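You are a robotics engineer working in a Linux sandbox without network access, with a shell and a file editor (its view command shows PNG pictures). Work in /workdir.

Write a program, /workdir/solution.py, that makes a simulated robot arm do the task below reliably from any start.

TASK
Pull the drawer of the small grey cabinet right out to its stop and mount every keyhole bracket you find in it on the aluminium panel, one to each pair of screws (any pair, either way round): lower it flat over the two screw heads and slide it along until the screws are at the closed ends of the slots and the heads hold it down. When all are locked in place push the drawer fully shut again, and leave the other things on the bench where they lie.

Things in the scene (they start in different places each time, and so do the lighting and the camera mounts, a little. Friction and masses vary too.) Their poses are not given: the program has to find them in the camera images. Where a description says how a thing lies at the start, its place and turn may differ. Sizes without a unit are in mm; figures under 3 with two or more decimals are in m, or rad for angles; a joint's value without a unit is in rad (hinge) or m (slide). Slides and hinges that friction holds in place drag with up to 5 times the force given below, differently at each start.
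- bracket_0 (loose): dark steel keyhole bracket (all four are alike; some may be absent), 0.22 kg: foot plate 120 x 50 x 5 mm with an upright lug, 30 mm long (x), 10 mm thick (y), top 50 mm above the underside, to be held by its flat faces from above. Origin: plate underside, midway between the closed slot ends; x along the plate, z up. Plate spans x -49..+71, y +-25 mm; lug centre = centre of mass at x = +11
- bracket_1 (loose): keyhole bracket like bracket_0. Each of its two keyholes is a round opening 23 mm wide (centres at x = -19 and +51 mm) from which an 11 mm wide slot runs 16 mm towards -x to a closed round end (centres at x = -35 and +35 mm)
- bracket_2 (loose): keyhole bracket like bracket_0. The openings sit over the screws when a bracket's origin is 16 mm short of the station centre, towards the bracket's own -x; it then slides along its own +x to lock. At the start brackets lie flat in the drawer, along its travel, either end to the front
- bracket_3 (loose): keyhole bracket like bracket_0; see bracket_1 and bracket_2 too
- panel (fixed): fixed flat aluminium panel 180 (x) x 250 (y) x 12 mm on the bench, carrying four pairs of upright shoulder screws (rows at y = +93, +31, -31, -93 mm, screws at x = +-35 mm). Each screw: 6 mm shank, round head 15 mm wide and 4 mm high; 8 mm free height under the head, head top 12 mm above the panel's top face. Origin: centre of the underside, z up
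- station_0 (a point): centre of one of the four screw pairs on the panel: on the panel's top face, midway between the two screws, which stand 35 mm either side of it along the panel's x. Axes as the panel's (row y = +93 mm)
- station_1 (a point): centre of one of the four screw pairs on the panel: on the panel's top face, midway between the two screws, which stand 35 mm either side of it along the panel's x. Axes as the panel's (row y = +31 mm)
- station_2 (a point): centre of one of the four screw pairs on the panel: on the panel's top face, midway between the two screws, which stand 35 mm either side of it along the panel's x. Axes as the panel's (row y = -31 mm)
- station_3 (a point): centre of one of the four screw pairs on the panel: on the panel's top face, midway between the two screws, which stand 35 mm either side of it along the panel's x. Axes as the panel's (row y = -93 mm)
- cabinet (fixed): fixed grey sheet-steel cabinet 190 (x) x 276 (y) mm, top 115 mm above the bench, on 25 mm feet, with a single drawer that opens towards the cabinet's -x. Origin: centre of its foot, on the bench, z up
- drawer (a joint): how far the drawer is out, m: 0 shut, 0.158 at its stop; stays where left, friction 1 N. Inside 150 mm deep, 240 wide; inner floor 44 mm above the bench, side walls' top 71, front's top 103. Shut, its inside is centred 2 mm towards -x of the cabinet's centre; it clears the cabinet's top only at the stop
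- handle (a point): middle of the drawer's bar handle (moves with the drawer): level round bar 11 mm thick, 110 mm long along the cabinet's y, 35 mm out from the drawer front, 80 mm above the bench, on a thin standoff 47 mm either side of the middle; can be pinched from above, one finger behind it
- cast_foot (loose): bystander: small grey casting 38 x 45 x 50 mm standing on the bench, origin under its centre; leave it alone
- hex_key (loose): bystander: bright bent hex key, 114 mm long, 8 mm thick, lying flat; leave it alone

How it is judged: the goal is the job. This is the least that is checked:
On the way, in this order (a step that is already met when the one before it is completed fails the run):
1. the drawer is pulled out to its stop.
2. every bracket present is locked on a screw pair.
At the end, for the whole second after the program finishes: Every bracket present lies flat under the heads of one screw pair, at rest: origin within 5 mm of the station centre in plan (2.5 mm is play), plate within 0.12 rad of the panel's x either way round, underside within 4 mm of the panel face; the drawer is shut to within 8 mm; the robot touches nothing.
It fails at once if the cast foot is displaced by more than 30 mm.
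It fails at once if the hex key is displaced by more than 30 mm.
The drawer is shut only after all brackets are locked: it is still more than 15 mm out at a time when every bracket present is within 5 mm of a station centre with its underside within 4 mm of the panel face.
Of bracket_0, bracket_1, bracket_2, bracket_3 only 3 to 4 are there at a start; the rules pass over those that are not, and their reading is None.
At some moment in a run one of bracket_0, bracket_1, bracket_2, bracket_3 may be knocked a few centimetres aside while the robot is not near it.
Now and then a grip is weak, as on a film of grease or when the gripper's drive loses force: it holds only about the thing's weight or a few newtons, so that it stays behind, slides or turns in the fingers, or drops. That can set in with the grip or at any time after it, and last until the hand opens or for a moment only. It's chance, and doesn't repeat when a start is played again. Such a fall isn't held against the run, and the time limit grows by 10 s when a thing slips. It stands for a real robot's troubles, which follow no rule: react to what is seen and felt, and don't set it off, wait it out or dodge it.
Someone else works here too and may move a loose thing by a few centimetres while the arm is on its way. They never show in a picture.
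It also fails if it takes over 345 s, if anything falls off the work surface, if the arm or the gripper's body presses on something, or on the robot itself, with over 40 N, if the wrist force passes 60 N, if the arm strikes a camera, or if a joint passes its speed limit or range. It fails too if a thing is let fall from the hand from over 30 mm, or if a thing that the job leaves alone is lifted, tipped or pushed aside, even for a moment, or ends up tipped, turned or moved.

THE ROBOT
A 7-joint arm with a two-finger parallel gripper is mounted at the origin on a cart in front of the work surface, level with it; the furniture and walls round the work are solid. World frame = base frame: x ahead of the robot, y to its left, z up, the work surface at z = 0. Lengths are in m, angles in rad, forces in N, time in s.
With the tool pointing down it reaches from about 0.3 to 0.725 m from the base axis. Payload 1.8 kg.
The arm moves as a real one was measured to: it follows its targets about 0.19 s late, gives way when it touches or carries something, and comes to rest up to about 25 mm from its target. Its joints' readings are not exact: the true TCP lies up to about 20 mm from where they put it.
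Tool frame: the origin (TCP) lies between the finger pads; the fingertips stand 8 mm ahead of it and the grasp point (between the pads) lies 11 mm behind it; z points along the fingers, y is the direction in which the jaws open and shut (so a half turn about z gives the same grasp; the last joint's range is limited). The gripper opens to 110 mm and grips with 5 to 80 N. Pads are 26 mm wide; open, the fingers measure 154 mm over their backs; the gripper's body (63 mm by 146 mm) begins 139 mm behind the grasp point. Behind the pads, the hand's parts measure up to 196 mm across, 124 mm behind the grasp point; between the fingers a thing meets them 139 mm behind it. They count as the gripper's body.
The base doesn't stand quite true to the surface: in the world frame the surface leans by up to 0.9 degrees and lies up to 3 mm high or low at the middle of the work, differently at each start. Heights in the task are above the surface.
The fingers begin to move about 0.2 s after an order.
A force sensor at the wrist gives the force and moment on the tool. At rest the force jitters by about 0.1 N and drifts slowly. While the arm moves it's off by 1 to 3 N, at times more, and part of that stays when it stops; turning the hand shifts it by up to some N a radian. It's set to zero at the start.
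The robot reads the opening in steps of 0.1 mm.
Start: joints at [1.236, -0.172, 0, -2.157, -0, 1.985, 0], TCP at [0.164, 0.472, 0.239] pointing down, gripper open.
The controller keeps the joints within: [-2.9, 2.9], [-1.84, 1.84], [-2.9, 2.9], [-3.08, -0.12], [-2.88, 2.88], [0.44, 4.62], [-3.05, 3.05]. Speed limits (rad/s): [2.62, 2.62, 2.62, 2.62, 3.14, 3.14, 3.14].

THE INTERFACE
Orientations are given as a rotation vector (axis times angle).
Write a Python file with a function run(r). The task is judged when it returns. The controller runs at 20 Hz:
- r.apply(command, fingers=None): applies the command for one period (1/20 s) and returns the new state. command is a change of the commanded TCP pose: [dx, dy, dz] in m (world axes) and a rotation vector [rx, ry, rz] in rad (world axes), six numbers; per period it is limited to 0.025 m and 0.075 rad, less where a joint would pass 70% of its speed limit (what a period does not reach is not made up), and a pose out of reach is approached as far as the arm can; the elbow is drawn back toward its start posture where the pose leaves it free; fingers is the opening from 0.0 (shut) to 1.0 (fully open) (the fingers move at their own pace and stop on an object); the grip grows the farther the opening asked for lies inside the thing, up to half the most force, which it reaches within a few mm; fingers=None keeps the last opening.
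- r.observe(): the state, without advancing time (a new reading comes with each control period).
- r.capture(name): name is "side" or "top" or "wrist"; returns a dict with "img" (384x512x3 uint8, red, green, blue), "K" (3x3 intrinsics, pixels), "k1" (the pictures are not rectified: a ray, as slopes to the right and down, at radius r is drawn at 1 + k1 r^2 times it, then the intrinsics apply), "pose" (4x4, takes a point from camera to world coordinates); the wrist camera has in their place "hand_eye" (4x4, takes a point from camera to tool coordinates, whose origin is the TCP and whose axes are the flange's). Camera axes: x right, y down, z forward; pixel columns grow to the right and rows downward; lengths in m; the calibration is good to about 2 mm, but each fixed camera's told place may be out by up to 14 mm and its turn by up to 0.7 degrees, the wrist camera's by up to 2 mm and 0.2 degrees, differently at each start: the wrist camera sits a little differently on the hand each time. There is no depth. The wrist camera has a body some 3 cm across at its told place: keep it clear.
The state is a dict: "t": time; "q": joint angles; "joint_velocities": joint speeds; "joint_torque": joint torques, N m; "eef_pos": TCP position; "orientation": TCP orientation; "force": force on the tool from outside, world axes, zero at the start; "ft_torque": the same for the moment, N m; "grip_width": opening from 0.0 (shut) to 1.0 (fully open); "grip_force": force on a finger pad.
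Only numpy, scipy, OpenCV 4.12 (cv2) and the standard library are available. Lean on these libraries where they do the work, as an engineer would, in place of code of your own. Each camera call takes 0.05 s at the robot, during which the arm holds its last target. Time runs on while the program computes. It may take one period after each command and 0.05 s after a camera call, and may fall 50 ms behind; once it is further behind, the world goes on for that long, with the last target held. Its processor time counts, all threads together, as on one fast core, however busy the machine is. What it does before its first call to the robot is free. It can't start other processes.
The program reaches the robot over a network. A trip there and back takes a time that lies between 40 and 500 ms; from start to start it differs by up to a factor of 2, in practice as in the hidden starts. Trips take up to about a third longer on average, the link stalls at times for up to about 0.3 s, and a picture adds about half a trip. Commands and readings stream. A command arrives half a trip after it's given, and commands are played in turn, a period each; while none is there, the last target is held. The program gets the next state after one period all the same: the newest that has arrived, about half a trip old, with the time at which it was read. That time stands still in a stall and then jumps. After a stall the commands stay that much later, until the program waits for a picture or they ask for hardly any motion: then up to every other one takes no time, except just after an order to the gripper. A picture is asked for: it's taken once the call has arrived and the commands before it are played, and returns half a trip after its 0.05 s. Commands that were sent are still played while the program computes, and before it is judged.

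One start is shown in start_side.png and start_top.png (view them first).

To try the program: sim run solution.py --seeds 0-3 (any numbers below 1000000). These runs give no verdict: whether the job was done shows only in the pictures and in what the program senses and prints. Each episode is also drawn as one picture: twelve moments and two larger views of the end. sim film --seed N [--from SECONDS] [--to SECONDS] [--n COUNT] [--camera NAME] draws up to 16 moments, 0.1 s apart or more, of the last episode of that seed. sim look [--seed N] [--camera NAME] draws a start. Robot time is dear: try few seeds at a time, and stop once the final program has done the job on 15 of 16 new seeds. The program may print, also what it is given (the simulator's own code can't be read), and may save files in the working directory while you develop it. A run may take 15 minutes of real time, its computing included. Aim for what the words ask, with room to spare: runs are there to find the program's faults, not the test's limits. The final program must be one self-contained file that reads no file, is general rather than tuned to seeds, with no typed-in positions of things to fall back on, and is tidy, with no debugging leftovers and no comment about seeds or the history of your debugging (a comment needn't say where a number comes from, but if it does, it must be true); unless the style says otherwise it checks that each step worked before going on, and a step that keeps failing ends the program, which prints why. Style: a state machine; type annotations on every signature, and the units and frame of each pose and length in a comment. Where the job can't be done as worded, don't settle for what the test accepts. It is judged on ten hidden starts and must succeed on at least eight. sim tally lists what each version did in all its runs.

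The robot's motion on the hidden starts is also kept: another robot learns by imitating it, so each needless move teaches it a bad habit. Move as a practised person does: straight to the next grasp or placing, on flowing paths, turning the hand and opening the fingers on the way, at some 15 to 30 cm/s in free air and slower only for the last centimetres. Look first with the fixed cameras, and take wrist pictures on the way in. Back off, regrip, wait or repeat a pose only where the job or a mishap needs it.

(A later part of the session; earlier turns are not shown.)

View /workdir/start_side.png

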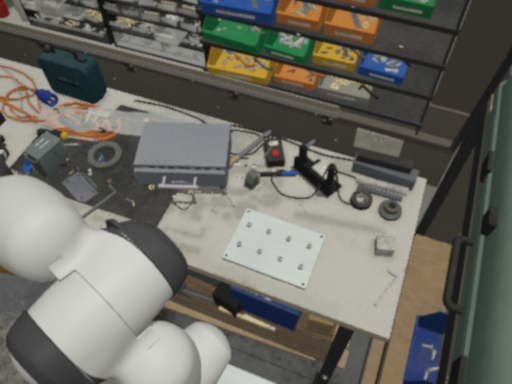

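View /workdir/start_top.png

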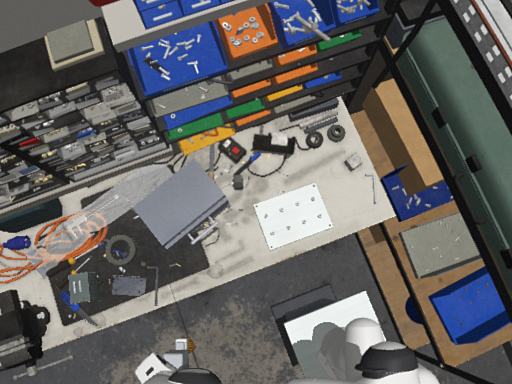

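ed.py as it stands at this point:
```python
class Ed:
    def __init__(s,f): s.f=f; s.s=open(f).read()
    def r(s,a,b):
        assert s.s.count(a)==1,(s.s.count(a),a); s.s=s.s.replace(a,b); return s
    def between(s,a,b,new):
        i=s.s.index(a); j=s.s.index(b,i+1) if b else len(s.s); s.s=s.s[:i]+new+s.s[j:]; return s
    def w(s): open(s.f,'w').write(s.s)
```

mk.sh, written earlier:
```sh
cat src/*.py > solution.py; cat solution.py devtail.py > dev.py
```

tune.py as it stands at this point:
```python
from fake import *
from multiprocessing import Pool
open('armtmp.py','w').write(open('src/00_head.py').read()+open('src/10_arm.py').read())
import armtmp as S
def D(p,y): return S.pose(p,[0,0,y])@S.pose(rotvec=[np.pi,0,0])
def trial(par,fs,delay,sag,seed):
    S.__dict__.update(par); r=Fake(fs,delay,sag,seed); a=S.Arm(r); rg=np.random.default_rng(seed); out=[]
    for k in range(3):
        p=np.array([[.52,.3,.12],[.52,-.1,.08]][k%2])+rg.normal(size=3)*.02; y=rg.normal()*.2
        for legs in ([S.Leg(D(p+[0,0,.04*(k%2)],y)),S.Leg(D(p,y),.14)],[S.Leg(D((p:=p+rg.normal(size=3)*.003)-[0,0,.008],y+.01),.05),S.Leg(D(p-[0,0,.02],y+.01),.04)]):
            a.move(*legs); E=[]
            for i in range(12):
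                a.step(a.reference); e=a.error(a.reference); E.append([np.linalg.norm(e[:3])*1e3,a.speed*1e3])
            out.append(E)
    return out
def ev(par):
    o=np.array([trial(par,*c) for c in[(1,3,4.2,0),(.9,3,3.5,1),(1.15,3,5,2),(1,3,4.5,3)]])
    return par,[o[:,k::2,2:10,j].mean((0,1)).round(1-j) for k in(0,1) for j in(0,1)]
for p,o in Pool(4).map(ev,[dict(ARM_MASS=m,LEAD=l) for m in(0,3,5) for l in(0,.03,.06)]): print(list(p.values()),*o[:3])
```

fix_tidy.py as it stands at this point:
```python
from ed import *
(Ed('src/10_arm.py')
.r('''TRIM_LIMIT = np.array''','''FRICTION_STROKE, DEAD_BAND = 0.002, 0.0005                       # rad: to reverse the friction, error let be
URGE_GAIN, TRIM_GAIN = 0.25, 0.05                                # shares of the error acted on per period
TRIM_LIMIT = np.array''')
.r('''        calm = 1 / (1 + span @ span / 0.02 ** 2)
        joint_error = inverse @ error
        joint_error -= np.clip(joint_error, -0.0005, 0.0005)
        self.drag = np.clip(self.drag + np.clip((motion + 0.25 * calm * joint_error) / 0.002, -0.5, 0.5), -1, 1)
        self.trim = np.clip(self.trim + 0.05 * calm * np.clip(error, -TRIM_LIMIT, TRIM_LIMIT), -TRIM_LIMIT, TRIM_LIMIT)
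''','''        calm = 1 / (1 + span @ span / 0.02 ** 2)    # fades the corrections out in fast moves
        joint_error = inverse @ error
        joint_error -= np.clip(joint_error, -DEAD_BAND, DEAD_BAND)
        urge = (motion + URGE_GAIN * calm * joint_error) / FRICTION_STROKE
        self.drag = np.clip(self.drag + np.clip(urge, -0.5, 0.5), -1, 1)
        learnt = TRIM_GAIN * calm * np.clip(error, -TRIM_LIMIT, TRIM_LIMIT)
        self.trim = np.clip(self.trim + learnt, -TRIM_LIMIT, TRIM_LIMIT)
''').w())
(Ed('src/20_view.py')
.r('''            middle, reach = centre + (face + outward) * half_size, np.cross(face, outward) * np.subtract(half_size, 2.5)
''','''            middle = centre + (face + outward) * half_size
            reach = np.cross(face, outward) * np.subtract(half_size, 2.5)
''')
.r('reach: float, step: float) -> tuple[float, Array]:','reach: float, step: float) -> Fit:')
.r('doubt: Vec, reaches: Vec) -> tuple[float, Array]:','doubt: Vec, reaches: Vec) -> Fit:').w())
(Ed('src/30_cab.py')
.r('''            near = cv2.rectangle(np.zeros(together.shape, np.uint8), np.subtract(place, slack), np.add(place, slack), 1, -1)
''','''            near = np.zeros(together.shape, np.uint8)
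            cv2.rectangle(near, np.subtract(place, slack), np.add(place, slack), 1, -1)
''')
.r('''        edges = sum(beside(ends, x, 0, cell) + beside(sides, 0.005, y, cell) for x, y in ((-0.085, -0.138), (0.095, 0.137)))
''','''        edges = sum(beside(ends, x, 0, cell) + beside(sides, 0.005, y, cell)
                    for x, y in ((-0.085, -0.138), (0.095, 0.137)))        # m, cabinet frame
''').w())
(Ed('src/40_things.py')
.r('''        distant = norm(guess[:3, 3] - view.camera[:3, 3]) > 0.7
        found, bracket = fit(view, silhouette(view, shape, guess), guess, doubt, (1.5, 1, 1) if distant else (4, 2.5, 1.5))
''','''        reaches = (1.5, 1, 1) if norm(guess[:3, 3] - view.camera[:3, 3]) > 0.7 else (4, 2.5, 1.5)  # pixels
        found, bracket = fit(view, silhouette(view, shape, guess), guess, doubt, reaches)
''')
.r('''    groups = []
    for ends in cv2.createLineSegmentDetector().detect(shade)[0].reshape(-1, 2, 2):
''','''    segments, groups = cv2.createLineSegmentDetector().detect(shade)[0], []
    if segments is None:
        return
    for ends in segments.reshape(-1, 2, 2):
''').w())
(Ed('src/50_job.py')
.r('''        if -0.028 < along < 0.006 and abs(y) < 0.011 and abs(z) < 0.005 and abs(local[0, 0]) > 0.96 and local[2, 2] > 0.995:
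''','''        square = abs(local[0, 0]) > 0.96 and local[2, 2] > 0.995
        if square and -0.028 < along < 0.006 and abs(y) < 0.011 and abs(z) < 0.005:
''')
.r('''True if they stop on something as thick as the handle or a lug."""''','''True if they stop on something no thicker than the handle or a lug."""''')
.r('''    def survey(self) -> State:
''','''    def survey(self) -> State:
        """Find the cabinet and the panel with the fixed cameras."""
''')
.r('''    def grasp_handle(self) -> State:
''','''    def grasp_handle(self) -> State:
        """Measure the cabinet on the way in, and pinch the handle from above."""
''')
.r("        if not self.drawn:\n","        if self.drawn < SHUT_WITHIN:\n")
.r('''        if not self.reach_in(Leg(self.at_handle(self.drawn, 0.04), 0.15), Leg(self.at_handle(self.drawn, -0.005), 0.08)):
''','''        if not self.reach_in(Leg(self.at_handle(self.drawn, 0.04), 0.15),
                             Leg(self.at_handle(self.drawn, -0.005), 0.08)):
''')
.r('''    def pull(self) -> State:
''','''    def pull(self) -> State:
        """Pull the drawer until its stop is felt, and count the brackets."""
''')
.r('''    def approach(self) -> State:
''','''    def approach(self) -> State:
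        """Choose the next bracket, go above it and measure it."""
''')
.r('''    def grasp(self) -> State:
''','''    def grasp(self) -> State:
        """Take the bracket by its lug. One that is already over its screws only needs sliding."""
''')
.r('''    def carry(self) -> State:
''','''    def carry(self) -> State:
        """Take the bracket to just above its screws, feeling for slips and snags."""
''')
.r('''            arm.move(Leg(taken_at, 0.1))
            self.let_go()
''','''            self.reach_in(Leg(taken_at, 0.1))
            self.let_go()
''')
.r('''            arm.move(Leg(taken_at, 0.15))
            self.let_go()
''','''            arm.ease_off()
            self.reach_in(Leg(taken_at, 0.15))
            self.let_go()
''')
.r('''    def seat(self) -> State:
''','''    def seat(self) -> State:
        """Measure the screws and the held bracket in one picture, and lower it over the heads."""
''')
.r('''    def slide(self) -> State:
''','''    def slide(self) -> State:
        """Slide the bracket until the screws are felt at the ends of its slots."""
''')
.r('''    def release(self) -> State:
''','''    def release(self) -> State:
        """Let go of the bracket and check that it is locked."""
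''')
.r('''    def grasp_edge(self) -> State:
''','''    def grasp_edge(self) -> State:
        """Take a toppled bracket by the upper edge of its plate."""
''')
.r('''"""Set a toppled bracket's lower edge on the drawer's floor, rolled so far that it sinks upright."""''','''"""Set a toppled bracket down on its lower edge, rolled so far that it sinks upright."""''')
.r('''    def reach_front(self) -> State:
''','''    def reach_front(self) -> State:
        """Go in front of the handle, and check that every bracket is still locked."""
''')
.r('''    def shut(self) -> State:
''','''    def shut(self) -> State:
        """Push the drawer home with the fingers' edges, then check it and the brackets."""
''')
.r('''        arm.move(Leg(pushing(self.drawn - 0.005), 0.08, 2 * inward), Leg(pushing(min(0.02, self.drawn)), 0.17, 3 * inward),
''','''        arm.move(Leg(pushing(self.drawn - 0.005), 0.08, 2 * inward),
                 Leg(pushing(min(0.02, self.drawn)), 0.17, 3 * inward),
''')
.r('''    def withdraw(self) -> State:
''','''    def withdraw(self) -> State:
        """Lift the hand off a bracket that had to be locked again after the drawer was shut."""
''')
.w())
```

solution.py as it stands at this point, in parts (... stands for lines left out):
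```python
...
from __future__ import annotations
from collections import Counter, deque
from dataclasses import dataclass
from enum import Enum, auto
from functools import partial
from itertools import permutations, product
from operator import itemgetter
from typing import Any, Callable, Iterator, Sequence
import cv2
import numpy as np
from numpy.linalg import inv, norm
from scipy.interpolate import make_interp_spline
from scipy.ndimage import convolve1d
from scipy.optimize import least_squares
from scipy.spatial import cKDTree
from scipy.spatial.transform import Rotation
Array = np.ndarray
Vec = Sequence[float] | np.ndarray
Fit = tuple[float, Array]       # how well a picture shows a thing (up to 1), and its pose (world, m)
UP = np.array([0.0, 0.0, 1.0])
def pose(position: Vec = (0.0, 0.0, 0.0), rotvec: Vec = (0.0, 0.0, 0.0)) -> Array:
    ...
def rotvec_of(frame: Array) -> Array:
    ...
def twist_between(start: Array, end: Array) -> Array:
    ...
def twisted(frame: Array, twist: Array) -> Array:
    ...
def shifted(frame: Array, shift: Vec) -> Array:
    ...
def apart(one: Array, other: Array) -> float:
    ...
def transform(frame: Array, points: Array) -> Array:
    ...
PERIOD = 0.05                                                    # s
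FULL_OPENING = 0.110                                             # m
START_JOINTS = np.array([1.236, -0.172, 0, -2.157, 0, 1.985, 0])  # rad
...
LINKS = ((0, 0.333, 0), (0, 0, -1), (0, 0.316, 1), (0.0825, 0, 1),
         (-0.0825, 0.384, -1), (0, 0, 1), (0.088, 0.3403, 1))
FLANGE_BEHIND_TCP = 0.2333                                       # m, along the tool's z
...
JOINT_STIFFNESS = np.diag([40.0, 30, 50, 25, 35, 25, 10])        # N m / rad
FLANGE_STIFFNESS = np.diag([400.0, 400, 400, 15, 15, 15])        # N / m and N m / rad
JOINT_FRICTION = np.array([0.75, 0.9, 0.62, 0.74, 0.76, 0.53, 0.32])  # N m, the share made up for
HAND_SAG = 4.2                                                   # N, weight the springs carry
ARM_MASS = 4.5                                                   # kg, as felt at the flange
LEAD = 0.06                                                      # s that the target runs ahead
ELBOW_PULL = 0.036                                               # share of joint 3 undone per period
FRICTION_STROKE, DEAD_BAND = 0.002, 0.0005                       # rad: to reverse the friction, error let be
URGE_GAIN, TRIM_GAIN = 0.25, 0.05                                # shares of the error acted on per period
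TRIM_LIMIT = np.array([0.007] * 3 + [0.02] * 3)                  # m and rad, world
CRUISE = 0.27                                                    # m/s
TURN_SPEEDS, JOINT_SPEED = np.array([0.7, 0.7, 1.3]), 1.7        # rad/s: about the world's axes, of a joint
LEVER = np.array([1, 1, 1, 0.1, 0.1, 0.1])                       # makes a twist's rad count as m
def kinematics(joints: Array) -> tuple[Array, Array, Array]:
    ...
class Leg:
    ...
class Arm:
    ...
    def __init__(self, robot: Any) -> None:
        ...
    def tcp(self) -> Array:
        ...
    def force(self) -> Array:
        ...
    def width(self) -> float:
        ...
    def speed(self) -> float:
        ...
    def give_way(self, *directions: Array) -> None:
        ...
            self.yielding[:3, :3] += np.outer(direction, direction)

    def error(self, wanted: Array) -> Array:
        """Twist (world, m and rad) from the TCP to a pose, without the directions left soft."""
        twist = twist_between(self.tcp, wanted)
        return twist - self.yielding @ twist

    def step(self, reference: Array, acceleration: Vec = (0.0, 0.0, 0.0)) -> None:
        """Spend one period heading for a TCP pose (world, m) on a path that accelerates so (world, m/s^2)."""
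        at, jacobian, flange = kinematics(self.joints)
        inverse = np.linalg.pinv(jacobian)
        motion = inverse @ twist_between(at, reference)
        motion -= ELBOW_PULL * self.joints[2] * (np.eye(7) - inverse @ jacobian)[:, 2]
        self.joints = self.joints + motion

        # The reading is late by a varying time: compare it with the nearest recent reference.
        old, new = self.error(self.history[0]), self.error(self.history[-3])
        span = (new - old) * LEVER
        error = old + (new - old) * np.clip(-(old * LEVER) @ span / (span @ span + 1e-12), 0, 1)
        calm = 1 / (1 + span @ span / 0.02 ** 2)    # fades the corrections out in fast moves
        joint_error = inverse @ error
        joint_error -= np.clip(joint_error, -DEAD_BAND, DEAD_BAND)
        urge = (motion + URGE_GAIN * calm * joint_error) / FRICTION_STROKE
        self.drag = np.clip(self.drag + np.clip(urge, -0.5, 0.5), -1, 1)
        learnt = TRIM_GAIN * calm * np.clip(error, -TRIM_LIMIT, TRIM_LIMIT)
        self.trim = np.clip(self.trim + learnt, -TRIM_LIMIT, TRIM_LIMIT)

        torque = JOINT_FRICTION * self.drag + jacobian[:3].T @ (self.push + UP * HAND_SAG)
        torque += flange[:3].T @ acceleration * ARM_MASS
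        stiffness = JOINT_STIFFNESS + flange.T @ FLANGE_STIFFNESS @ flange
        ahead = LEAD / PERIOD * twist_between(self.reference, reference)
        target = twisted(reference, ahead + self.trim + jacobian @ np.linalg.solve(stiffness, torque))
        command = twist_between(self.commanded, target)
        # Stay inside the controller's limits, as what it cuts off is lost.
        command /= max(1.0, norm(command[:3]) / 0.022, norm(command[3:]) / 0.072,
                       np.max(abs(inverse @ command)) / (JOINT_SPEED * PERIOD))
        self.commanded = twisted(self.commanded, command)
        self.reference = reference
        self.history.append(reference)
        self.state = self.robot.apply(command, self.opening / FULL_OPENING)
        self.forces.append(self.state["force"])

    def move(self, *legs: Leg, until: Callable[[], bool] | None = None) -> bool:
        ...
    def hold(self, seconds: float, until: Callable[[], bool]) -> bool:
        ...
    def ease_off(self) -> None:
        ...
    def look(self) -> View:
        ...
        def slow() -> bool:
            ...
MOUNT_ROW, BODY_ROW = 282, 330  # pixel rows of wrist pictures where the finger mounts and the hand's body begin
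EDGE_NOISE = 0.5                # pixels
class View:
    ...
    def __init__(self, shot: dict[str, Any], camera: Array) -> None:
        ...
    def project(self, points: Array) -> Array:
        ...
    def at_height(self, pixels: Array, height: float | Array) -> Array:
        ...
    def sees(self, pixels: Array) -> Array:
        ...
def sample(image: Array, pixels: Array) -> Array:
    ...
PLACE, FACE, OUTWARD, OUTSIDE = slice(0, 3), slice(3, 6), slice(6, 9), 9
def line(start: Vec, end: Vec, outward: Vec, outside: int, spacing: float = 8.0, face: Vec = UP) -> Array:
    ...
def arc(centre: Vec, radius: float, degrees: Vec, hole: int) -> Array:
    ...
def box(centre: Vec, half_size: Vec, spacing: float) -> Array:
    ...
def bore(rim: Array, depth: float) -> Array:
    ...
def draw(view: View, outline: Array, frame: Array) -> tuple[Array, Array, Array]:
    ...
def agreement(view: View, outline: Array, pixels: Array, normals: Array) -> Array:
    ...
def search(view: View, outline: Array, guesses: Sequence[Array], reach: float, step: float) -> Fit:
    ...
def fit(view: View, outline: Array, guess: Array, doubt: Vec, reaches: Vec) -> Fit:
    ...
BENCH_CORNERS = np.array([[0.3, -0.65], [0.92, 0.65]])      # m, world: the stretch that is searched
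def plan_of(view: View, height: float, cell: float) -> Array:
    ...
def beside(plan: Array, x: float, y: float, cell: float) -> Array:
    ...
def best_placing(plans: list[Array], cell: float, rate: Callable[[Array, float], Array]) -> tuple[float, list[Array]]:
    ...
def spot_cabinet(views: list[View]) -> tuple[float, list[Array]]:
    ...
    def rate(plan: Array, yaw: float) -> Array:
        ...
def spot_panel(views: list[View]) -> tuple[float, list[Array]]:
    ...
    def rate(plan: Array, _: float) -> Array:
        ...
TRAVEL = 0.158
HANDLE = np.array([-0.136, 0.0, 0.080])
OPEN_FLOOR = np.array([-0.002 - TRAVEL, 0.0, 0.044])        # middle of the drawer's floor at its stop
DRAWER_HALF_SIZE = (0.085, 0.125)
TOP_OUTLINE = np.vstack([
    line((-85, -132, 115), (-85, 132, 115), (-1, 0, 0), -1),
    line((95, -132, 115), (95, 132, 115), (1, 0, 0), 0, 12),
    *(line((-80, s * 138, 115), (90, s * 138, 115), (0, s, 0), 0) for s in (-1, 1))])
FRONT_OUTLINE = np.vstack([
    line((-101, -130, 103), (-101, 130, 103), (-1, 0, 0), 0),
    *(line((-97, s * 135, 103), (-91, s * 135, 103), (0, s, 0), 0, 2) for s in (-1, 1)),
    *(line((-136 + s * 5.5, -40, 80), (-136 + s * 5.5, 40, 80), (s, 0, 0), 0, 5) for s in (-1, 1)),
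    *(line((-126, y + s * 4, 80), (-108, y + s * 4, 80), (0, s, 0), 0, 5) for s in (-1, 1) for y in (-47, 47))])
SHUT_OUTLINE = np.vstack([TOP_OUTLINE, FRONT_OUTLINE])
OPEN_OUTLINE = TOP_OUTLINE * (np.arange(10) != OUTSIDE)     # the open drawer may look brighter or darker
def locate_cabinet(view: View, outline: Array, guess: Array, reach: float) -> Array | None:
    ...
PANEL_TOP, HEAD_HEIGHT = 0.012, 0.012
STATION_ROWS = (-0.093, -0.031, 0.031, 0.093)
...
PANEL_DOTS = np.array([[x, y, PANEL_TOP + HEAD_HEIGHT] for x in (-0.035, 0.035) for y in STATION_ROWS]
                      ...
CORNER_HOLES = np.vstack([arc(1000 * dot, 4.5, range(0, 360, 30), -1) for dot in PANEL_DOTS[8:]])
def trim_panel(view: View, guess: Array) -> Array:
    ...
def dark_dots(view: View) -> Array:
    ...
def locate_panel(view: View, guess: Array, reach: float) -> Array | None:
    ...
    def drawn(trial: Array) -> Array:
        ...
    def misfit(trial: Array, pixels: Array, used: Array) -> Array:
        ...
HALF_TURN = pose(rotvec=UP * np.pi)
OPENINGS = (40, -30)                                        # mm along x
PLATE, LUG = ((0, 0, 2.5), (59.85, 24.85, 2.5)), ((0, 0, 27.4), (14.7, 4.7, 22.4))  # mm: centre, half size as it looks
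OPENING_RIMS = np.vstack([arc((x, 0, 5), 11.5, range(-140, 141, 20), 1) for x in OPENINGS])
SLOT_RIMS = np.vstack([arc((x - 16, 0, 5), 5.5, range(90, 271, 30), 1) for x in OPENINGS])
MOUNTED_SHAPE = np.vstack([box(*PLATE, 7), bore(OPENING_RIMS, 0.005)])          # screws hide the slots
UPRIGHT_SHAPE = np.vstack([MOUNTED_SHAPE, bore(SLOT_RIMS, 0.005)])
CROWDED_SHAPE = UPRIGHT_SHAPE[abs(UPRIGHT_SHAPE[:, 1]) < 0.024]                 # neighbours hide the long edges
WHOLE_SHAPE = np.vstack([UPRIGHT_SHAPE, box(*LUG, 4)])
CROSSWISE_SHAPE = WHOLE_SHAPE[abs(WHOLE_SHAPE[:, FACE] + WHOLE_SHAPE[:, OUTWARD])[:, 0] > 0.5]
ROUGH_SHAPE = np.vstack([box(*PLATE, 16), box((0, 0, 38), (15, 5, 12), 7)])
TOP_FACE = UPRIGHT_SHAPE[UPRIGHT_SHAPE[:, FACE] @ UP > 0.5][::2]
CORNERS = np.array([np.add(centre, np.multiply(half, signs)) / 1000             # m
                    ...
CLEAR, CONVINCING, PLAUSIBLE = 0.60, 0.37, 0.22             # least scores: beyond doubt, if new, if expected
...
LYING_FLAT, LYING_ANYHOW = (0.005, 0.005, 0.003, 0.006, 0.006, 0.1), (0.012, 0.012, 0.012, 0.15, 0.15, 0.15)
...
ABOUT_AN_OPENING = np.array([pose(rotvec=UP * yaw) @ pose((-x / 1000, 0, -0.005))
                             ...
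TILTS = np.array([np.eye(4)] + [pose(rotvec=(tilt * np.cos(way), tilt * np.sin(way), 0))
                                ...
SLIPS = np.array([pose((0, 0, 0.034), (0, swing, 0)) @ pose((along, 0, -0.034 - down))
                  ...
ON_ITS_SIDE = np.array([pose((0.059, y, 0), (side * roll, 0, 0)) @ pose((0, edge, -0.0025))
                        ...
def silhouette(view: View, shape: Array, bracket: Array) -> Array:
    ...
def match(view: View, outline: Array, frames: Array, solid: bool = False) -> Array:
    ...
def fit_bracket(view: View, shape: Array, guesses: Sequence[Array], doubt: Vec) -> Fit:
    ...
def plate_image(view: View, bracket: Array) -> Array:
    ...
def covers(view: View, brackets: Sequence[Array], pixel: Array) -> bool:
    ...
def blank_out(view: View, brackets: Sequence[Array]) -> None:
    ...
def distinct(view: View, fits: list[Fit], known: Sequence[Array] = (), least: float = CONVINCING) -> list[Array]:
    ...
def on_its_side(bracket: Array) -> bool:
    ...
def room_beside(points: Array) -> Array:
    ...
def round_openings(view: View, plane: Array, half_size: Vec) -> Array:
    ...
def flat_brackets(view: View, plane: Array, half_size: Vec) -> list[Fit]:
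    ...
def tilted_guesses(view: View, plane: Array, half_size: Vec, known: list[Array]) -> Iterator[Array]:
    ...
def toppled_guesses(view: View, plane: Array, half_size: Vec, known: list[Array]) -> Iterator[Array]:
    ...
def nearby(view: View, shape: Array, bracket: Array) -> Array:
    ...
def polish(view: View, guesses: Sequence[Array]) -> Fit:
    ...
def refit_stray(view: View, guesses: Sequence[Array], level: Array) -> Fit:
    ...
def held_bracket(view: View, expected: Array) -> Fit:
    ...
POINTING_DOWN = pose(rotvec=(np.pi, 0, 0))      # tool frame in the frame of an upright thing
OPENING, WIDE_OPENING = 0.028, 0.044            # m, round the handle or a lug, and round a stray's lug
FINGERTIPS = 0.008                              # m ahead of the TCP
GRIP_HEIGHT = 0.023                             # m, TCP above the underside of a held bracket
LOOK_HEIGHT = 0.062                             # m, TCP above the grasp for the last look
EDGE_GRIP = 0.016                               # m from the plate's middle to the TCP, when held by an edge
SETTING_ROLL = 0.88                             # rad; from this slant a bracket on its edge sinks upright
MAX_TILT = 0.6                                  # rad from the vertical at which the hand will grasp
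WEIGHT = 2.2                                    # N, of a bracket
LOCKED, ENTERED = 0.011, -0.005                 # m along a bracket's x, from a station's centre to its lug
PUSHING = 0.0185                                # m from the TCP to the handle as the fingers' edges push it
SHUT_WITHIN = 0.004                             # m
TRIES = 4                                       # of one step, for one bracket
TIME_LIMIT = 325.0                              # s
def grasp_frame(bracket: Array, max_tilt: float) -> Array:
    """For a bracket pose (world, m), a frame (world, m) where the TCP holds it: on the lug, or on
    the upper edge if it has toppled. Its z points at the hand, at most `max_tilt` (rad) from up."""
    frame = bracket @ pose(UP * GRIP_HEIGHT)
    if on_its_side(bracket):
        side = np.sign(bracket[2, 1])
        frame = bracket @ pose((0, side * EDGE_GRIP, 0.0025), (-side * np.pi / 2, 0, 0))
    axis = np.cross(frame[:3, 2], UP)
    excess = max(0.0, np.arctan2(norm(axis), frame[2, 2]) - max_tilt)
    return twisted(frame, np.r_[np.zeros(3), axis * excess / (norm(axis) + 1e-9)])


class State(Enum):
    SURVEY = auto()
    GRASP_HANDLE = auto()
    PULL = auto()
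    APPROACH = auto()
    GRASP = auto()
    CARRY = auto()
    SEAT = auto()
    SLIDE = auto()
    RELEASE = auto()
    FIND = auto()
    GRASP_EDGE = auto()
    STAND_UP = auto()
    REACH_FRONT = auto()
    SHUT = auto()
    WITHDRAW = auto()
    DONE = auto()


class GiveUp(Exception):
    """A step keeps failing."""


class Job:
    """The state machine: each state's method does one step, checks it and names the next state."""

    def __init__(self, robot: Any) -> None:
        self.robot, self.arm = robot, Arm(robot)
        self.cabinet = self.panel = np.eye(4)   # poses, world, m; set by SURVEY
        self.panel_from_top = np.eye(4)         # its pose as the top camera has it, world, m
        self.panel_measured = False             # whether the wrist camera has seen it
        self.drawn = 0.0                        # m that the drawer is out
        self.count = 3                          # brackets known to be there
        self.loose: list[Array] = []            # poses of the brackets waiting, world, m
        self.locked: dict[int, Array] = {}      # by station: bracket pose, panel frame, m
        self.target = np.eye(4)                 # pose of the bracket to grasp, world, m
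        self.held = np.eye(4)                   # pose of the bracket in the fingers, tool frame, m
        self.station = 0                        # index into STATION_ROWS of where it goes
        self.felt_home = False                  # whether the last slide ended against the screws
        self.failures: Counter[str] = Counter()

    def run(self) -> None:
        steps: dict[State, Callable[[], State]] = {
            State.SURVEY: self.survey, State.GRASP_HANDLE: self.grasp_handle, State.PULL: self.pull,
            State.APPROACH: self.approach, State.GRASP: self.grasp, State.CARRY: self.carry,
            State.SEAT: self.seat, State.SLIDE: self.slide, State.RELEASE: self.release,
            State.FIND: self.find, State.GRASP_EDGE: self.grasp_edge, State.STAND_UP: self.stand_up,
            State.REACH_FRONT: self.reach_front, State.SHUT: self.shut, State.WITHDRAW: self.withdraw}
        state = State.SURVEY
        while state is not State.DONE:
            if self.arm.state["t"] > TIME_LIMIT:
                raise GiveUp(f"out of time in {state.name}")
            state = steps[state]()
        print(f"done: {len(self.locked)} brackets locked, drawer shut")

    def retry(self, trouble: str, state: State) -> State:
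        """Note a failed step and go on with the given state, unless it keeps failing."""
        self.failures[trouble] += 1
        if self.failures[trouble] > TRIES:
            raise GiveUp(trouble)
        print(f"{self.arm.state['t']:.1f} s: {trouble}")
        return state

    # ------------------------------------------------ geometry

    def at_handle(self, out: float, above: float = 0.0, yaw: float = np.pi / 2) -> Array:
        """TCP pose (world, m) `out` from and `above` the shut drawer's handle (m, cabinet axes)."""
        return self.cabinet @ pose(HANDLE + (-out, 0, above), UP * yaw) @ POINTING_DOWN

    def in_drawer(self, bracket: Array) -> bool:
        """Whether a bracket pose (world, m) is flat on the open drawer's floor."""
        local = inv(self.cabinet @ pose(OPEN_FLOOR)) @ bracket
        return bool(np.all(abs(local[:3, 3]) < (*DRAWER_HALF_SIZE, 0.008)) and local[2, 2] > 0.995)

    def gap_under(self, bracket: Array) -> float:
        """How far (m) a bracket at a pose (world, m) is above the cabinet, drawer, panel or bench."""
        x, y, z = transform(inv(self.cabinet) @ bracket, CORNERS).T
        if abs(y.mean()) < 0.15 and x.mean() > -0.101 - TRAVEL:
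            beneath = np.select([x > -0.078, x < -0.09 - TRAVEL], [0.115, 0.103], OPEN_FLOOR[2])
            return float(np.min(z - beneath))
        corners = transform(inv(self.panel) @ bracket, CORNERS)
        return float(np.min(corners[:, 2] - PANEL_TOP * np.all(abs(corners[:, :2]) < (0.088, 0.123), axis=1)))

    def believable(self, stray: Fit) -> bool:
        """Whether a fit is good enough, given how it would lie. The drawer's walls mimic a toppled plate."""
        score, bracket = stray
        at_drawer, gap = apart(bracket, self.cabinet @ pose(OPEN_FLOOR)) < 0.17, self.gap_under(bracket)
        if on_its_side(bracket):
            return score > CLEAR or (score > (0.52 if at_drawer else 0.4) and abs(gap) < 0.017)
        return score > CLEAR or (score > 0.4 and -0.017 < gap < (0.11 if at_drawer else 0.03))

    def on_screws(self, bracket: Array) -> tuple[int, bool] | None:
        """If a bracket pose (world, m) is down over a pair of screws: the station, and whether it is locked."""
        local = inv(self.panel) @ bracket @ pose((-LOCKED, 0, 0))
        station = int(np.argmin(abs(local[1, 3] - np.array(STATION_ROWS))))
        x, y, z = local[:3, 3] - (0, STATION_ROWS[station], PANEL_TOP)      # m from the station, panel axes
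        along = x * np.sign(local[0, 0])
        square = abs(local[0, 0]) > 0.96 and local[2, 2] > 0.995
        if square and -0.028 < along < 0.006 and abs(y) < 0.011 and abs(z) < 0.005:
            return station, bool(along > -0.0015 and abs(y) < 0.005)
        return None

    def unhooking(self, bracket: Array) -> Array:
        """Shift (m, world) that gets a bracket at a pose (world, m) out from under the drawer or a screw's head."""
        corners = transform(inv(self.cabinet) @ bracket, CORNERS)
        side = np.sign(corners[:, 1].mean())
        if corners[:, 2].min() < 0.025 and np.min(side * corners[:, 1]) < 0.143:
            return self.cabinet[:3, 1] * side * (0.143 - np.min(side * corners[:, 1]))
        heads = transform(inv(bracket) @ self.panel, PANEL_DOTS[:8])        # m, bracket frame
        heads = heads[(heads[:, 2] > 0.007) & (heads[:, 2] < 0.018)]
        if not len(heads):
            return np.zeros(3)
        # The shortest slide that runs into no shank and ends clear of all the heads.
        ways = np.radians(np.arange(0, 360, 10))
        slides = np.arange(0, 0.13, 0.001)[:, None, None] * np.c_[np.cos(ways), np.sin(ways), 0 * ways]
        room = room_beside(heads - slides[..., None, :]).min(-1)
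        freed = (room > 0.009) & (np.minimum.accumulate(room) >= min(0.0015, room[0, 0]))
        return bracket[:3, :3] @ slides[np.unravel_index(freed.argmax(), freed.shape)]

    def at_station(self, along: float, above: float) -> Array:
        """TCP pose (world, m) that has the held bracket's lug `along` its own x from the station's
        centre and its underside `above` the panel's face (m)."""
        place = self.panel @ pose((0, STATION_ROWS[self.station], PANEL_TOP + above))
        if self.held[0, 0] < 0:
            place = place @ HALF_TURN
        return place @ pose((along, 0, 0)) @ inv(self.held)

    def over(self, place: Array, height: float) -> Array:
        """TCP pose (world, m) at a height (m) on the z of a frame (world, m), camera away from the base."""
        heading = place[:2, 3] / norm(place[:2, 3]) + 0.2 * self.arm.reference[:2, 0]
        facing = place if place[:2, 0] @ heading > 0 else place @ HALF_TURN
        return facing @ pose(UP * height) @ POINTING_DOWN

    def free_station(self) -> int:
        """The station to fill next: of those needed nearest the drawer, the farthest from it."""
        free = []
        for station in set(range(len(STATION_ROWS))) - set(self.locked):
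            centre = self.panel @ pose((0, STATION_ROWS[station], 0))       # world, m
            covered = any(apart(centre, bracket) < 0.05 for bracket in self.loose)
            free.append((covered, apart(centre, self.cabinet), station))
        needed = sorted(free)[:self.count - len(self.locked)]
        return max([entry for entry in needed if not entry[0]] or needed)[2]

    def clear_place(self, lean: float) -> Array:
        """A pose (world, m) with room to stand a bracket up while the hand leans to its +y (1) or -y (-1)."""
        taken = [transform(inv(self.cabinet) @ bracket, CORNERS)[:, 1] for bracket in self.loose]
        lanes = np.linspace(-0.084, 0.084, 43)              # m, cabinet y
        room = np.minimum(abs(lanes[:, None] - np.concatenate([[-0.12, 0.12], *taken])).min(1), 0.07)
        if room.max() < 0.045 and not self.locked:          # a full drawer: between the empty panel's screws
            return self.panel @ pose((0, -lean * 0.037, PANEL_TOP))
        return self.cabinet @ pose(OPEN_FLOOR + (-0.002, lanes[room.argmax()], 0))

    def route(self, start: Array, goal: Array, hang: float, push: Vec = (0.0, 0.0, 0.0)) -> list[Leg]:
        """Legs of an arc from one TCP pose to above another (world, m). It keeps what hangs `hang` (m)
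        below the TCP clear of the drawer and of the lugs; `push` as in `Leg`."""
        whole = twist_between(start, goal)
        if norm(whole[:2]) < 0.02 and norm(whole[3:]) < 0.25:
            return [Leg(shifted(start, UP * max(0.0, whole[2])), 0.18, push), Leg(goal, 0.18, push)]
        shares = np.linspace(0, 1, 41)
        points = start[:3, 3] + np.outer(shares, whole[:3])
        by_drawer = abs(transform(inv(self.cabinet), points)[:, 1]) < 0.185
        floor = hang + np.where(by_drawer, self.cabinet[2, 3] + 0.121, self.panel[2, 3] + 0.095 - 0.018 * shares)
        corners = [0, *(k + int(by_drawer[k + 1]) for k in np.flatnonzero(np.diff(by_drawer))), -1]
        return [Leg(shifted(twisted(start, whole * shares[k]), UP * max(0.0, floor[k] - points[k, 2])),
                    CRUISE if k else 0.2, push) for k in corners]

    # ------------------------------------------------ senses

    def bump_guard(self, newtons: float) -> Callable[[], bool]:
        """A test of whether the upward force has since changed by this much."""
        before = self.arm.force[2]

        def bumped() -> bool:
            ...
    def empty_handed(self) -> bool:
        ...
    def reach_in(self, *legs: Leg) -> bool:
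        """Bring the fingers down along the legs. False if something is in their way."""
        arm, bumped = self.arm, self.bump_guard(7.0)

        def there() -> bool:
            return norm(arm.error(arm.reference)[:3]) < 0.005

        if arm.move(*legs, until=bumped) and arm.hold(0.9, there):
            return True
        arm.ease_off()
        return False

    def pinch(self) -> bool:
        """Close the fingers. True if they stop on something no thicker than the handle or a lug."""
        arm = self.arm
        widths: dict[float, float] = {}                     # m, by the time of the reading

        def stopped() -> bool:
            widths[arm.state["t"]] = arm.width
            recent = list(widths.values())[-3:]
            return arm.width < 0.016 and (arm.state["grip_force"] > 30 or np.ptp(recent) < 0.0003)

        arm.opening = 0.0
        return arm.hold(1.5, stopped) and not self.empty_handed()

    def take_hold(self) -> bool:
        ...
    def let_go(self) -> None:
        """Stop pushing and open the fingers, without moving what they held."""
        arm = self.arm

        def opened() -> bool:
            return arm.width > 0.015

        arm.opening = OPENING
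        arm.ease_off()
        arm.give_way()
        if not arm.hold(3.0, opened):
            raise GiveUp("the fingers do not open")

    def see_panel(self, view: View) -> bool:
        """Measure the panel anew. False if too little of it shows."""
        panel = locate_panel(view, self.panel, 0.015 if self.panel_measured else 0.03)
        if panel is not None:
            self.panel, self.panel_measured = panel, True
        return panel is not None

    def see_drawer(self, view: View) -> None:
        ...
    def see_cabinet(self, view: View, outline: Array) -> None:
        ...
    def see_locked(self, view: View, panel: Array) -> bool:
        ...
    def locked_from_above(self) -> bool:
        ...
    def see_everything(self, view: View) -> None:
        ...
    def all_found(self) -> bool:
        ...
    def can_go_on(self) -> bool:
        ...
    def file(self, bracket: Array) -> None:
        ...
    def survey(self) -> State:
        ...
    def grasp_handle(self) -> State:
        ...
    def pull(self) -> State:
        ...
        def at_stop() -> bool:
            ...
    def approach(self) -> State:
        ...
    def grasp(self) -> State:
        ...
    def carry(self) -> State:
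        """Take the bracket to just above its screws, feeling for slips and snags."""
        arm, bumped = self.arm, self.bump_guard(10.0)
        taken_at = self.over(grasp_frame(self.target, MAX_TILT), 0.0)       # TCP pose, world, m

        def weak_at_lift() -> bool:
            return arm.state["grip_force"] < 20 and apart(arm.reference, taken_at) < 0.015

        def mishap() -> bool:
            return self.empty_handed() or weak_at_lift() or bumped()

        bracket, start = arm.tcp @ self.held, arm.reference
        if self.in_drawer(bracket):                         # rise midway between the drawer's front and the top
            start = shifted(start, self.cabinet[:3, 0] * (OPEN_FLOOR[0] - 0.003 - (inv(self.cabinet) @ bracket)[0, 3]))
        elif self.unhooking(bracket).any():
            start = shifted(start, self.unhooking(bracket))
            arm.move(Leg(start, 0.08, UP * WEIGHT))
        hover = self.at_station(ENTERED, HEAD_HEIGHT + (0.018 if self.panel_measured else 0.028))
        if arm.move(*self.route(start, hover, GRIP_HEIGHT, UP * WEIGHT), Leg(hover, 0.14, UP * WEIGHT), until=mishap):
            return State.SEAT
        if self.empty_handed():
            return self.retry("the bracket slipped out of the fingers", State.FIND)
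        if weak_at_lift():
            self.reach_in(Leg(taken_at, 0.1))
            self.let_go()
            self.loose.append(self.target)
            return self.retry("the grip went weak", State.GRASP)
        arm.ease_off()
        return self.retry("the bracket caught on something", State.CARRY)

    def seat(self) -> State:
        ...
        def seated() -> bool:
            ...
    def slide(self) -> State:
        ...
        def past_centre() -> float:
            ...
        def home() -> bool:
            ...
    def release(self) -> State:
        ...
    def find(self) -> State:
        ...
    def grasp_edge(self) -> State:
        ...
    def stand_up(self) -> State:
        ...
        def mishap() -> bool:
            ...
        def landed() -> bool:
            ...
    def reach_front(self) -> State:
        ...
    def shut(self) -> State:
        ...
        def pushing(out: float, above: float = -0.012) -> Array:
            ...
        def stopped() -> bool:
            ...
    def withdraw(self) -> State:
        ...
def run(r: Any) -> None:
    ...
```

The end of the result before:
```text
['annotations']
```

```bash
cd /workdir && cat > fix2.py <<'EOF'
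from ed import *
(Ed('src/10_arm.py')
.r('''    def step(self, reference''','''    def arrived(self) -> bool:
        """Whether the TCP as read has caught up with the reference."""
        return bool(norm(self.error(self.reference)[:3]) < 0.005)

    def step(self, reference''').w())
(Ed('src/50_job.py')
.r('''        arm, bumped = self.arm, self.bump_guard(7.0)

        def there() -> bool:
            return norm(arm.error(arm.reference)[:3]) < 0.005

        if arm.move(*legs, until=bumped) and arm.hold(0.9, there):
''','''        arm = self.arm
        if arm.move(*legs, until=self.bump_guard(7.0)) and arm.hold(0.9, arm.arrived):
''')
.r('''            self.reach_in(Leg(taken_at, 0.1))
            self.let_go()
''','''            self.put_back(taken_at)
''')
.r('''            arm.ease_off()
            self.reach_in(Leg(taken_at, 0.15))
            self.let_go()
''','''            self.put_back(taken_at)
''')
.r('''    def see_panel(self''','''    def put_back(self, taken_at: Array) -> None:
        """Return to the TCP pose (world, m) at which the bracket was taken, and let go there."""
        self.arm.move(Leg(taken_at, 0.1))
        self.arm.hold(0.9, self.arm.arrived)
        self.let_go()

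    def see_panel(self''')
.r("# ------------------------------------------------ senses","# ------------------------------------------------ hand")
.r('''    def see_panel(self''','''    # ------------------------------------------------ eyes

    def see_panel(self''')
.w())
EOF
python3 fix2.py && sh mk.sh && time sim run solution.py --seeds 100-103
```

```text
seed 100: ran (59.88 s, 0.67 s of it while the program computed)
  peaks (forces smoothed over 0.04 s; joint_speed as a share of its limit): {'wrist_N': 13.14, 'joint_speed': 0.35}; upsets: ['bracket_3 knocked at 18.4 s']
  printed:
    done: 4 brackets locked, drawer shut
seed 101: ran (57.99 s, 0.56 s of it while the program computed)
  peaks (forces smoothed over 0.04 s; joint_speed as a share of its limit): {'wrist_N': 14.28, 'joint_speed': 0.36}; upsets: ['bracket_0 knocked at 30.5 s']
  printed:
    24.0 s: the grip went weak
    done: 4 brackets locked, drawer shut
seed 102: ran (59.09 s, 0.37 s of it while the program computed)
  peaks (forces smoothed over 0.04 s; joint_speed as a share of its limit): {'wrist_N': 12.69, 'joint_speed': 0.35}; upsets: ['bracket_2 knocked at 13.5 s']
  printed:
    done: 4 brackets locked, drawer shut
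seed 103: ran (46.63 s, 0.49 s of it while the program computed)
  peaks (forces smoothed over 0.04 s; joint_speed as a share of its limit): {'wrist_N': 12.57, 'joint_speed': 0.36}; upsets: ['bracket_2 knocked at 29.4 s']
  printed:
    done: 3 brackets locked, drawer shut
seed 100 drawn, picture: /workdir/pics/film_46_100.png
seed 101 drawn, picture: /workdir/pics/film_46_101.png
seed 102 drawn, picture: /workdir/pics/film_46_102.png
seed 103 drawn, picture: /workdir/pics/film_46_103.png
4 run

real	1m46.874s
user	0m0.023s
sys	0m0.008s
```

View /workdir/pics/film_46_100.png

View /workdir/pics/film_46_103.png

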